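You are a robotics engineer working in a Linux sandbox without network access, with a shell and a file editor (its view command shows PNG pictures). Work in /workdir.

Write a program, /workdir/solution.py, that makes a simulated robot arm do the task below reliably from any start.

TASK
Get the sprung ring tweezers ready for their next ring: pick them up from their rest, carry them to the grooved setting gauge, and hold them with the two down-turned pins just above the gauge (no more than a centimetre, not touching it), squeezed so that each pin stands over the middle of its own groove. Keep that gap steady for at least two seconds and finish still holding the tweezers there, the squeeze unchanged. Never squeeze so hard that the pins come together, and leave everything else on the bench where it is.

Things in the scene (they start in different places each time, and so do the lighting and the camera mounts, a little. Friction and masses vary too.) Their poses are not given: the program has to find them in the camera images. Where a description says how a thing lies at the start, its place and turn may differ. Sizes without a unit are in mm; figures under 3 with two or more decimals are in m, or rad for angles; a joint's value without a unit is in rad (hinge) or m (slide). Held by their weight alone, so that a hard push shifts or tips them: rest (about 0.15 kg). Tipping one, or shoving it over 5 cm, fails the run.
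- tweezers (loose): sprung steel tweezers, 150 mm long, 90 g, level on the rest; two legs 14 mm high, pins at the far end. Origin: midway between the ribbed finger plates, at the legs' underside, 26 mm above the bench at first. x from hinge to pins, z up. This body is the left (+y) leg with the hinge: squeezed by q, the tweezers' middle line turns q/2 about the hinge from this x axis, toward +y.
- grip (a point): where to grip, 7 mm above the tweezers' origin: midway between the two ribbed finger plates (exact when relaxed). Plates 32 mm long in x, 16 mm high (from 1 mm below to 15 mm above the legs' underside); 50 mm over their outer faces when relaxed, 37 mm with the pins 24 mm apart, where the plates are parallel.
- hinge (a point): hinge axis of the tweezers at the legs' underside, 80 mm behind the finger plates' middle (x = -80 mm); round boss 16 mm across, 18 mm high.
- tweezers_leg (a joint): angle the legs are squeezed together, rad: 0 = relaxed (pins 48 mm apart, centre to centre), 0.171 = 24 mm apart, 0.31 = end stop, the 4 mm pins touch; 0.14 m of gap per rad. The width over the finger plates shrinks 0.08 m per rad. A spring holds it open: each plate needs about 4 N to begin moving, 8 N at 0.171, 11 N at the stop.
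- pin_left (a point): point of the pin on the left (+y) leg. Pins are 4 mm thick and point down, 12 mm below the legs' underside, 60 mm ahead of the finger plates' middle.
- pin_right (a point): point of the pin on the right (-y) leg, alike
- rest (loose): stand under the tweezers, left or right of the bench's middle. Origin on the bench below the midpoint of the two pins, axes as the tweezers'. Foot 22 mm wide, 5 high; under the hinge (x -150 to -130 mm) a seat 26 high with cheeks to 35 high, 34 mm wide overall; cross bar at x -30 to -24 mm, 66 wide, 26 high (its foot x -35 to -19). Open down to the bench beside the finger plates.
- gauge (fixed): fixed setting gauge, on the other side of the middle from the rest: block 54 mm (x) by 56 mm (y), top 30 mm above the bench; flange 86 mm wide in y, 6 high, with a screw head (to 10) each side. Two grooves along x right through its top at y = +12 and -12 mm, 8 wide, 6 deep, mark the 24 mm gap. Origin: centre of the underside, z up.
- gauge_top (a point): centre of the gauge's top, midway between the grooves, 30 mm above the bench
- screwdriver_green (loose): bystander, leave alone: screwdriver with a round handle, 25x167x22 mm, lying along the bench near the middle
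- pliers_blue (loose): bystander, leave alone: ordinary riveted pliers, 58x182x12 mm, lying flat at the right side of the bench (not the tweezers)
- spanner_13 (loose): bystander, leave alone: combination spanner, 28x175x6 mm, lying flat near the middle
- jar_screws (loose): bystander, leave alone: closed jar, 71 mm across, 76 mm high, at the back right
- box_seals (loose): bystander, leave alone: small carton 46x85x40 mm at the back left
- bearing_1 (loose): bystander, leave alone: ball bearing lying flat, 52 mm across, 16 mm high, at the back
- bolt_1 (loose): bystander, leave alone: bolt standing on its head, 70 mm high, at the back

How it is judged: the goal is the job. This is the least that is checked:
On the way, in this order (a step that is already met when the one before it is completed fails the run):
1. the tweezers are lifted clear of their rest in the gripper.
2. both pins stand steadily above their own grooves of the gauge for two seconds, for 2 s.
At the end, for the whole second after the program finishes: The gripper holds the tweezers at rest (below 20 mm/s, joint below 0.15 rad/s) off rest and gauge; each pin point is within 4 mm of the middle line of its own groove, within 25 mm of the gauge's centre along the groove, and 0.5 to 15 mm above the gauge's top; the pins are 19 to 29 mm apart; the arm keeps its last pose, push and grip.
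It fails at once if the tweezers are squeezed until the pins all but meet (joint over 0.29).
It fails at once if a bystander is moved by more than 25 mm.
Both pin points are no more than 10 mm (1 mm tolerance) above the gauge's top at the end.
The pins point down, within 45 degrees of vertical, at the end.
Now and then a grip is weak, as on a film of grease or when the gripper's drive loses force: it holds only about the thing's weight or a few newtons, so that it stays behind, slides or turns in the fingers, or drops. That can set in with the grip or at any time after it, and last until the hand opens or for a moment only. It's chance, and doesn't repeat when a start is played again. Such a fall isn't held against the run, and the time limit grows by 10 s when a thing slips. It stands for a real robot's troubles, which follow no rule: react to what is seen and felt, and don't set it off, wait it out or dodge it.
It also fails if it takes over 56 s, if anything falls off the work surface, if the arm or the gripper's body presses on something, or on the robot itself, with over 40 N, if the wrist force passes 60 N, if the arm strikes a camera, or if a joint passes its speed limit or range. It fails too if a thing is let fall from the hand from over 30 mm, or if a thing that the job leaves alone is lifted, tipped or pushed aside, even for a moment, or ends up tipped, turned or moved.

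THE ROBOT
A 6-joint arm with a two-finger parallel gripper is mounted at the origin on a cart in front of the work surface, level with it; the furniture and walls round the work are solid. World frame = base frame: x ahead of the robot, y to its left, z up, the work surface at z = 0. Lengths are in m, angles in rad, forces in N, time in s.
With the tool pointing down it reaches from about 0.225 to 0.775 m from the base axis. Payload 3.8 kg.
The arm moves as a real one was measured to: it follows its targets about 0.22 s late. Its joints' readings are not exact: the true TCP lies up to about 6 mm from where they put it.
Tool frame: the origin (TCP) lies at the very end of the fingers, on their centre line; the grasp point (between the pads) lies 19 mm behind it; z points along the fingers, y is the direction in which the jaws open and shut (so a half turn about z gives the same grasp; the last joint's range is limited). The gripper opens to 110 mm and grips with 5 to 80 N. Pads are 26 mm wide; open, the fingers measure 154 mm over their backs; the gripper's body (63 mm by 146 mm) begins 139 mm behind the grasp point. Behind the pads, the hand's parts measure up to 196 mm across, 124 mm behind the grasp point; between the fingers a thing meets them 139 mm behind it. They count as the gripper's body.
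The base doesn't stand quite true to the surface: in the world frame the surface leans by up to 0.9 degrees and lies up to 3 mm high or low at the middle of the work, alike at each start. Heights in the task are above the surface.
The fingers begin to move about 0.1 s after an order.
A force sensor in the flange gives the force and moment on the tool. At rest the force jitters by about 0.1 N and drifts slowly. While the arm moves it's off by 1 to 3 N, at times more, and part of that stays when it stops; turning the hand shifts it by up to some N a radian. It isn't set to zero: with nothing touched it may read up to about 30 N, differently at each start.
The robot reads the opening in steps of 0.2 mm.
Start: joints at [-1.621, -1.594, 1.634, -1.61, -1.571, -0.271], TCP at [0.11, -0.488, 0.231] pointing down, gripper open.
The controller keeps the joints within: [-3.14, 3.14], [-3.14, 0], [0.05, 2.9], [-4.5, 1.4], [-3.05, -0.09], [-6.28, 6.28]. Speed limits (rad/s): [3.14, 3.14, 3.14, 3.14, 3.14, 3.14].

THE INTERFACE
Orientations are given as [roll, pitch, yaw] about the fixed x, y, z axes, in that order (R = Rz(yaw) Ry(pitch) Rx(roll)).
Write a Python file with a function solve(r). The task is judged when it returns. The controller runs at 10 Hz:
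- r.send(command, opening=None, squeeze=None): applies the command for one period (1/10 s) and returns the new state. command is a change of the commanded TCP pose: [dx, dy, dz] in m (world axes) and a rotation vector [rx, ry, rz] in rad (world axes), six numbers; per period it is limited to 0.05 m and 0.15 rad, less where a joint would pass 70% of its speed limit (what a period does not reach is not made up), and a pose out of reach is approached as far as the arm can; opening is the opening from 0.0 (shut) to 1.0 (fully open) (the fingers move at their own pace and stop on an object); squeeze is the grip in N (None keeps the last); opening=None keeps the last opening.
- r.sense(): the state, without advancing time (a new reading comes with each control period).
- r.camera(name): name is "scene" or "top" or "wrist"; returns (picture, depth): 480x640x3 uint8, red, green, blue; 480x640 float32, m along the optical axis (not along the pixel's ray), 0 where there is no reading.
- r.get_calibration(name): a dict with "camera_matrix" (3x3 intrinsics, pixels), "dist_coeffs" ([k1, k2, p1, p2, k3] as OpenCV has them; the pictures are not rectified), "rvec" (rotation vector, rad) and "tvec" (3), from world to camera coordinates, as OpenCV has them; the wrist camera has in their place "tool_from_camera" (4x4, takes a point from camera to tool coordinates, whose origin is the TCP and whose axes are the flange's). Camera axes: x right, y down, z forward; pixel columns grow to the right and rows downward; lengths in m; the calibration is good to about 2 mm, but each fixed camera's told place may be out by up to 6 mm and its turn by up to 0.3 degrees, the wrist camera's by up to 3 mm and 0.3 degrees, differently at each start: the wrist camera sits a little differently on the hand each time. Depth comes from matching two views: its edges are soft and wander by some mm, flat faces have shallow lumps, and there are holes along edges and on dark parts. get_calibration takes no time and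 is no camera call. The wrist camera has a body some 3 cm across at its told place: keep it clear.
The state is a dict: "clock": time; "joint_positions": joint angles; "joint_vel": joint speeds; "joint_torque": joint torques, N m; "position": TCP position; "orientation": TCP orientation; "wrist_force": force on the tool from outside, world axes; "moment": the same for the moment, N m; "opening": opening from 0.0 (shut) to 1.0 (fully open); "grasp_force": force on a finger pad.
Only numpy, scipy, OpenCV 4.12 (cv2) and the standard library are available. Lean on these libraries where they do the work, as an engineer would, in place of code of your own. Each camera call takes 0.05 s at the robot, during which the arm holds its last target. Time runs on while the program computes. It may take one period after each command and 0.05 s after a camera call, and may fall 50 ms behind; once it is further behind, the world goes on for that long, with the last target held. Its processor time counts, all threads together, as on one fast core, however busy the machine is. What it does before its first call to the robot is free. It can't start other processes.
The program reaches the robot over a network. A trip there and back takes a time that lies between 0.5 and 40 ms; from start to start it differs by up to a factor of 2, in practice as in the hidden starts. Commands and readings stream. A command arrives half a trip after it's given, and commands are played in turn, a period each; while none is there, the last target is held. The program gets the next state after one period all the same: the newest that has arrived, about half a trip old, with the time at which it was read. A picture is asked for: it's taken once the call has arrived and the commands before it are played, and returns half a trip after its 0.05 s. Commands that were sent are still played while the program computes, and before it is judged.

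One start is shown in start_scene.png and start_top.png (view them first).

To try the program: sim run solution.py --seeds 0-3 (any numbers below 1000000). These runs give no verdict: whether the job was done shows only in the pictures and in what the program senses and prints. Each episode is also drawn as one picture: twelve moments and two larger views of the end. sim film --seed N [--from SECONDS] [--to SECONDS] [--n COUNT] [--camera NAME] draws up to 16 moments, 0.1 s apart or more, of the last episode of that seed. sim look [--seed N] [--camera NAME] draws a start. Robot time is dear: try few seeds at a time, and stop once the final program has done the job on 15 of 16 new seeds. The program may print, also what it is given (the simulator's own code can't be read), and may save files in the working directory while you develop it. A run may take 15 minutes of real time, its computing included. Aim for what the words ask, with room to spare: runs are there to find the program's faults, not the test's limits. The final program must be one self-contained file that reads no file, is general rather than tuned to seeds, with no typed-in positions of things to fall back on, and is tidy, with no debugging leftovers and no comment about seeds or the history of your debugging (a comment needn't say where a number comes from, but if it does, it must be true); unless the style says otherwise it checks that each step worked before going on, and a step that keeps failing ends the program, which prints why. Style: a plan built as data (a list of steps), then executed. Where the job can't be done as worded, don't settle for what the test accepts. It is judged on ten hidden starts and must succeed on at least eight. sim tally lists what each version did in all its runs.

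View /workdir/start_scene.png

View /workdir/start_top.png

```bash
cd /workdir; ls -la; sim --help; sim run --help; sim look --help; sim film --help; nproc; python3 -V
```

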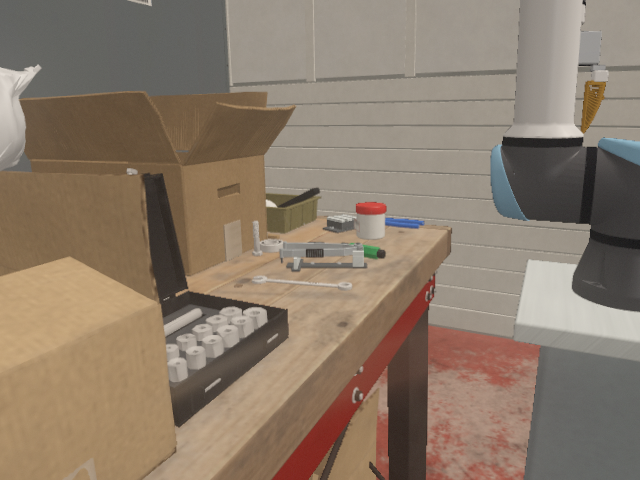

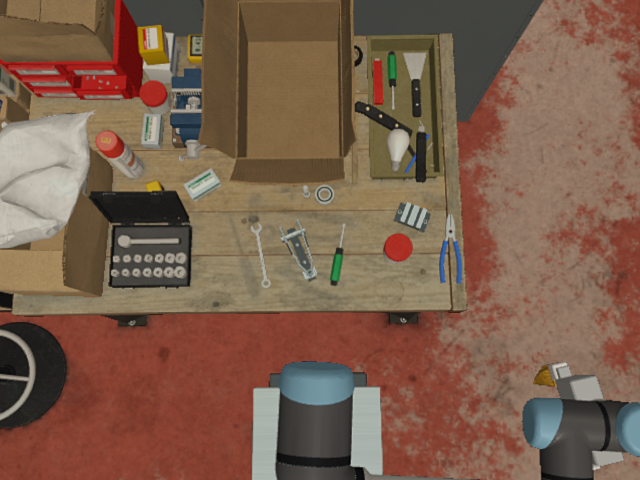

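```text
total 780
drwxr-xr-x  3 agent agent   4096 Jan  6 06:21 .
drwxr-xr-x 23 root  root    4096 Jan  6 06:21 ..
drwxr-xr-x  2 agent agent   4096 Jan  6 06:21 pics
-rw-r--r--  1 agent agent 377239 Jan  1  1970 start_scene.png
-rw-r--r--  1 agent agent 402640 Jan  1  1970 start_top.png
usage: sim [-h] {run,look,film,tally} ...

positional arguments:
  {run,look,film,tally}

options:
  -h, --help            show this help message and exit
usage: sim run [-h] [--seeds SEEDS] [--film] program

positional arguments:
  program

options:
  -h, --help     show this help message and exit
  --seeds SEEDS
  --film
usage: sim look [-h] [--seed SEED] [--camera CAMERA]

options:
  -h, --help       show this help message and exit
  --seed SEED
  --camera CAMERA
usage: sim film [-h] [--seed SEED] [--from START] [--to STOP] [--n N]
                [--camera CAMERA]

options:
  -h, --help       show this help message and exit
  --seed SEED
  --from START
  --to STOP
  --n N
  --camera CAMERA
4
Python 3.13.15
```

```bash
cd /workdir; for s in 1 2 3 4 5 6; do sim look --seed $s --camera top; done; sim look --seed 1 --camera wrist; ls pics; python3 -c "import matplotlib; print('mpl')"; pip list 2>/dev/null
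```

```text
picture: /workdir/pics/look_1.png
picture: /workdir/pics/look_2.png
picture: /workdir/pics/look_3.png
picture: /workdir/pics/look_4.png
picture: /workdir/pics/look_5.png
picture: /workdir/pics/look_6.png
picture: /workdir/pics/look_7.png
look_1.png
look_2.png
look_3.png
look_4.png
look_5.png
look_6.png
look_7.png
Traceback (most recent call last):
  File "<string>", line 1, in <module>
    import matplotlib; print('mpl')
    ^^^^^^^^^^^^^^^^^
ModuleNotFoundError: No module named 'matplotlib'
```

```bash
cd /workdir; python3 -c "
import cv2,numpy as np
I=[cv2.imread(f'pics/look_{i}.png') for i in range(1,8)]
print([i.shape for i in I])
c=[cv2.resize(i[130:330,130:490],None,fx=2,fy=2) for i in I[:6]]
cv2.imwrite('m.png',np.vstack([np.hstack(c[i:i+2]) for i in (0,2,4)]))"
```

View /workdir/m.png

View /workdir/pics/look_7.png

```text
[(480, 640, 3), (480, 640, 3), (480, 640, 3), (480, 640, 3), (480, 640, 3), (480, 640, 3), (480, 640, 3)]
```

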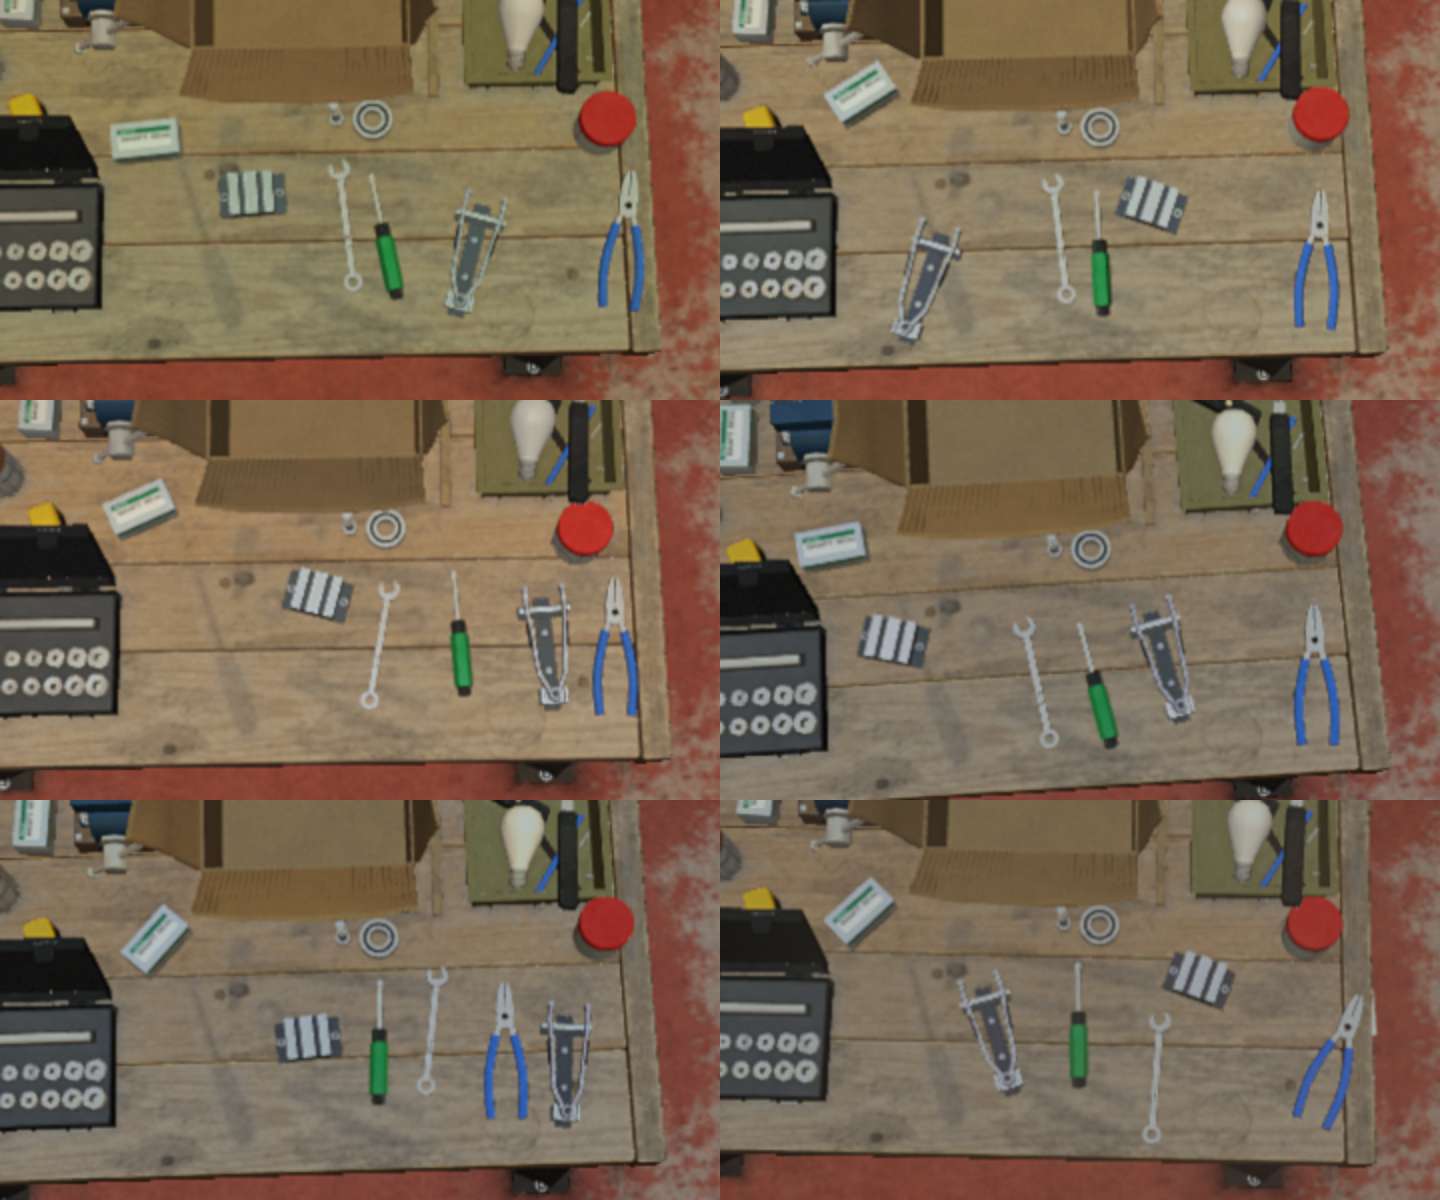

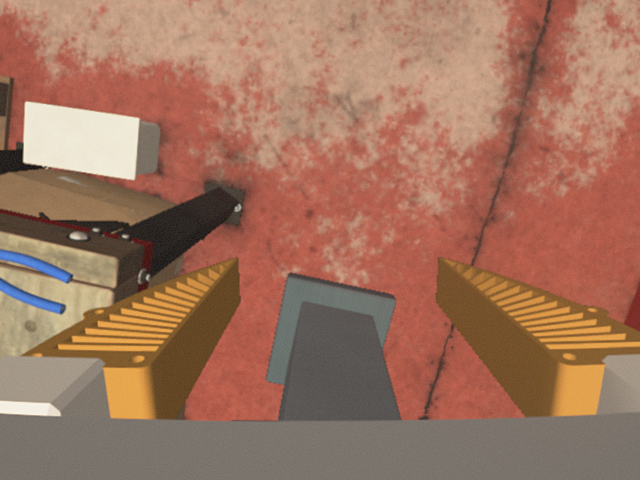

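```bash
cd /workdir; mkdir -p d; cat > probe.py <<'E'
import numpy as np, pickle, time
def solve(r):
    np.set_printoptions(precision=4,suppress=True)
    s=r.sense(); print(s)
    D={'s':s}
    for n in('top','scene','wrist'):
        D[n]=(r.camera(n),r.get_calibration(n)); print(n,D[n][1])
    pickle.dump(D,open('d/start_%d.pkl'%(time.time()*1000),'wb'))
E
sim run probe.py --seeds 1-4; ls d
```

```text
seed 1: ran (1.45 s)
  peaks (forces smoothed over 0.04 s; joint_speed as a share of its limit): {'wrist_N': 0.03, 'joint_speed': 0.0}
  printed:
    {'clock': 0.0, 'joint_positions': array([-1.6213, -1.5943,  1.6338, -1.6103, -1.5708, -0.2713]), 'joint_vel': array([ 0.0001,  0.0002, -0.0001, -0.0008,  0.0016,  0.0008]), 'joint_torque': array([  0.1061, -23.8772, -24.4954,  -2.8033,   0.0444,   0.0269]), 'position': array([ 0.1095, -0.4879,  0.2311]), 'orientation': array([3.1416, 0.    , 1.7916]), 'wrist_force': array([ 0.6888, -6.169 , -2.5679]), 'moment': array([-0.0673,  0.0039, -0.0167]), 'grasp_force': 0.0, 'opening': 1.0004886877828054}
    top {'camera_matrix': array([[613.2972,   0.    , 316.2457],
           [  0.    , 613.2972, 236.1162],
           [  0.    ,   0.    ,   1.    ]]), 'dist_coeffs': array([0.0658, 0.    , 0.    , 0.    , 0.    ]), 'rvec': array([ 2.1107, -2.1495,  0.2062]), 'tvec': array([-0.006 ,  0.5116,  1.5048])}
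    scene {'camera_matrix': array([[473.4273,   0.    , 325.2697],
           [  0.    , 473.4273, 234.216 ],
           [  0.    ,   0.    ,   1.    ]]), 'dist_coeffs': array([-0.057,  0.   ,  0.   ,  0.   ,  0.   ]), 'rvec': array([ 0.5188, -2.1708,  1.7628]), 'tvec': array([0.4953, 0.0901, 0.6969])}
    wrist {'camera_matrix': array([[412.7998,   0.    , 321.9663],
           [  0.    , 412.7998, 240.6371],
           [  0.    ,   0.    ,   1.    ]]), 'dist_coeffs': array([-0.0685,  0.    ,  0.    ,  0.    ,  0.    ]), 'tool_from_camera': array([[ 0.0001,  0.9801,  0.1984, -0.0658],
           [-1.    , -0.0001,  0.001 ,  0.012 ],
           [ 0.001 , -0.1984,  0.9801, -0.2209],
           [ 0.    ,  0.    ,  0.    ,  1.    ]])}
seed 2: ran (1.45 s)
  peaks (forces smoothed over 0.04 s; joint_speed as a share of its limit): {'wrist_N': 0.03, 'joint_speed': 0.0}
  printed:
    {'clock': 0.0, 'joint_positions': array([-1.6213, -1.5943,  1.6338, -1.6103, -1.5708, -0.2713]), 'joint_vel': array([-0.    , -0.0006,  0.0017, -0.0003,  0.001 , -0.0012]), 'joint_torque': array([  0.1   , -23.9026, -24.5107,  -2.8081,   0.0153,  -0.0206]), 'position': array([ 0.1095, -0.4878,  0.2311]), 'orientation': array([-3.1416, -0.    ,  1.7916]), 'wrist_force': array([-0.265 , -1.9352, -8.6352]), 'moment': array([ 0.0005,  0.1294, -0.0281]), 'grasp_force': 0.0, 'opening': 1.0004886877828054}
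    top {'camera_matrix': array([[613.2972,   0.    , 316.2457],
           [  0.    , 613.2972, 236.1162],
           [  0.    ,   0.    ,   1.    ]]), 'dist_coeffs': array([0.0658, 0.    , 0.    , 0.    , 0.    ]), 'rvec': array([ 2.086 , -2.1475,  0.2134]), 'tvec': array([0.0045, 0.5291, 1.527 ])}
    scene {'camera_matrix': array([[473.4273,   0.    , 325.2697],
           [  0.    , 473.4273, 234.216 ],
           [  0.    ,   0.    ,   1.    ]]), 'dist_coeffs': array([-0.057,  0.   ,  0.   ,  0.   ,  0.   ]), 'rvec': array([ 0.514 , -2.1863,  1.7693]), 'tvec': array([0.4577, 0.0961, 0.6984])}
    wrist {'camera_matrix': array([[412.7998,   0.    , 321.9663],
           [  0.    , 412.7998, 240.6371],
           [  0.    ,   0.    ,   1.    ]]), 'dist_coeffs': array([-0.0685,  0.    ,  0.    ,  0.    ,  0.    ]), 'tool_from_camera': array([[ 0.0001,  0.9801,  0.1984, -0.0658],
           [-1.    , -0.0001,  0.001 ,  0.012 ],
           [ 0.001 , -0.1984,  0.9801, -0.2209],
           [ 0.    ,  0.    ,  0.    ,  1.    ]])}
seed 3: ran (1.45 s)
  peaks (forces smoothed over 0.04 s; joint_speed as a share of its limit): {'wrist_N': 0.03, 'joint_speed': 0.0}
  printed:
    {'clock': 0.0, 'joint_positions': array([-1.6213, -1.5943,  1.6338, -1.6103, -1.5708, -0.2713]), 'joint_vel': array([-0.0002,  0.0006,  0.0011, -0.    ,  0.0001, -0.0009]), 'joint_torque': array([  0.0759, -23.9451, -24.5172,  -2.7759,   0.0289,  -0.004 ]), 'position': array([ 0.1095, -0.4879,  0.2311]), 'orientation': array([3.1416, 0.    , 1.7916]), 'wrist_force': array([2.9578, 0.3281, 0.9403]), 'moment': array([ 0.007 , -0.0369, -0.0209]), 'grasp_force': 0.0, 'opening': 1.0004886877828054}
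    top {'camera_matrix': array([[613.2972,   0.    , 316.2457],
           [  0.    , 613.2972, 236.1162],
           [  0.    ,   0.    ,   1.    ]]), 'dist_coeffs': array([0.0658, 0.    , 0.    , 0.    , 0.    ]), 'rvec': array([ 2.1114, -2.1369,  0.205 ]), 'tvec': array([-0.0062,  0.5262,  1.525 ])}
    scene {'camera_matrix': array([[473.4273,   0.    , 325.2697],
           [  0.    , 473.4273, 234.216 ],
           [  0.    ,   0.    ,   1.    ]]), 'dist_coeffs': array([-0.057,  0.   ,  0.   ,  0.   ,  0.   ]), 'rvec': array([ 0.5359, -2.1725,  1.7925]), 'tvec': array([0.4708, 0.1186, 0.7029])}
    wrist {'camera_matrix': array([[412.7998,   0.    , 321.9663],
           [  0.    , 412.7998, 240.6371],
           [  0.    ,   0.    ,   1.    ]]), 'dist_coeffs': array([-0.0685,  0.    ,  0.    ,  0.    ,  0.    ]), 'tool_from_camera': array([[ 0.0001,  0.9801,  0.1984, -0.0658],
           [-1.    , -0.0001,  0.001 ,  0.012 ],
           [ 0.001 , -0.1984,  0.9801, -0.2209],
           [ 0.    ,  0.    ,  0.    ,  1.    ]])}
seed 4: ran (1.45 s)
  peaks (forces smoothed over 0.04 s; joint_speed as a share of its limit): {'wrist_N': 0.03, 'joint_speed': 0.0}
  printed:
    {'clock': 0.0, 'joint_positions': array([-1.6213, -1.5943,  1.6338, -1.6103, -1.5708, -0.2713]), 'joint_vel': array([ 0.0002,  0.0002,  0.0006, -0.0013, -0.0003,  0.    ]), 'joint_torque': array([  0.0949, -23.9249, -24.5173,  -2.7967,  -0.0104,  -0.0156]), 'position': array([ 0.1095, -0.4878,  0.2311]), 'orientation': array([ 3.1416, -0.    ,  1.7916]), 'wrist_force': array([-7.7468, -0.9572, -2.1655]), 'moment': array([-0.012 ,  0.2531, -0.0586]), 'grasp_force': 0.0, 'opening': 1.0004886877828054}
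    top {'camera_matrix': array([[613.2972,   0.    , 316.2457],
           [  0.    , 613.2972, 236.1162],
           [  0.    ,   0.    ,   1.    ]]), 'dist_coeffs': array([0.0658, 0.    , 0.    , 0.    , 0.    ]), 'rvec': array([ 2.0436, -2.1855,  0.2259]), 'tvec': array([0.0181, 0.5471, 1.4888])}
    scene {'camera_matrix': array([[473.4273,   0.    , 325.2697],
           [  0.    , 473.4273, 234.216 ],
           [  0.    ,   0.    ,   1.    ]]), 'dist_coeffs': array([-0.057,  0.   ,  0.   ,  0.   ,  0.   ]), 'rvec': array([ 0.5201, -2.1997,  1.7628]), 'tvec': array([0.479 , 0.1029, 0.718 ])}
    wrist {'camera_matrix': array([[412.7998,   0.    , 321.9663],
           [  0.    , 412.7998, 240.6371],
           [  0.    ,   0.    ,   1.    ]]), 'dist_coeffs': array([-0.0685,  0.    ,  0.    ,  0.    ,  0.    ]), 'tool_from_camera': array([[ 0.0001,  0.9801,  0.1984, -0.0658],
           [-1.    , -0.0001,  0.001 ,  0.012 ],
           [ 0.001 , -0.1984,  0.9801, -0.2209],
           [ 0.    ,  0.    ,  0.    ,  1.    ]])}
4 run
start_1799216605965.pkl
start_1799216605992.pkl
start_1799216606302.pkl
start_1799216606734.pkl
```

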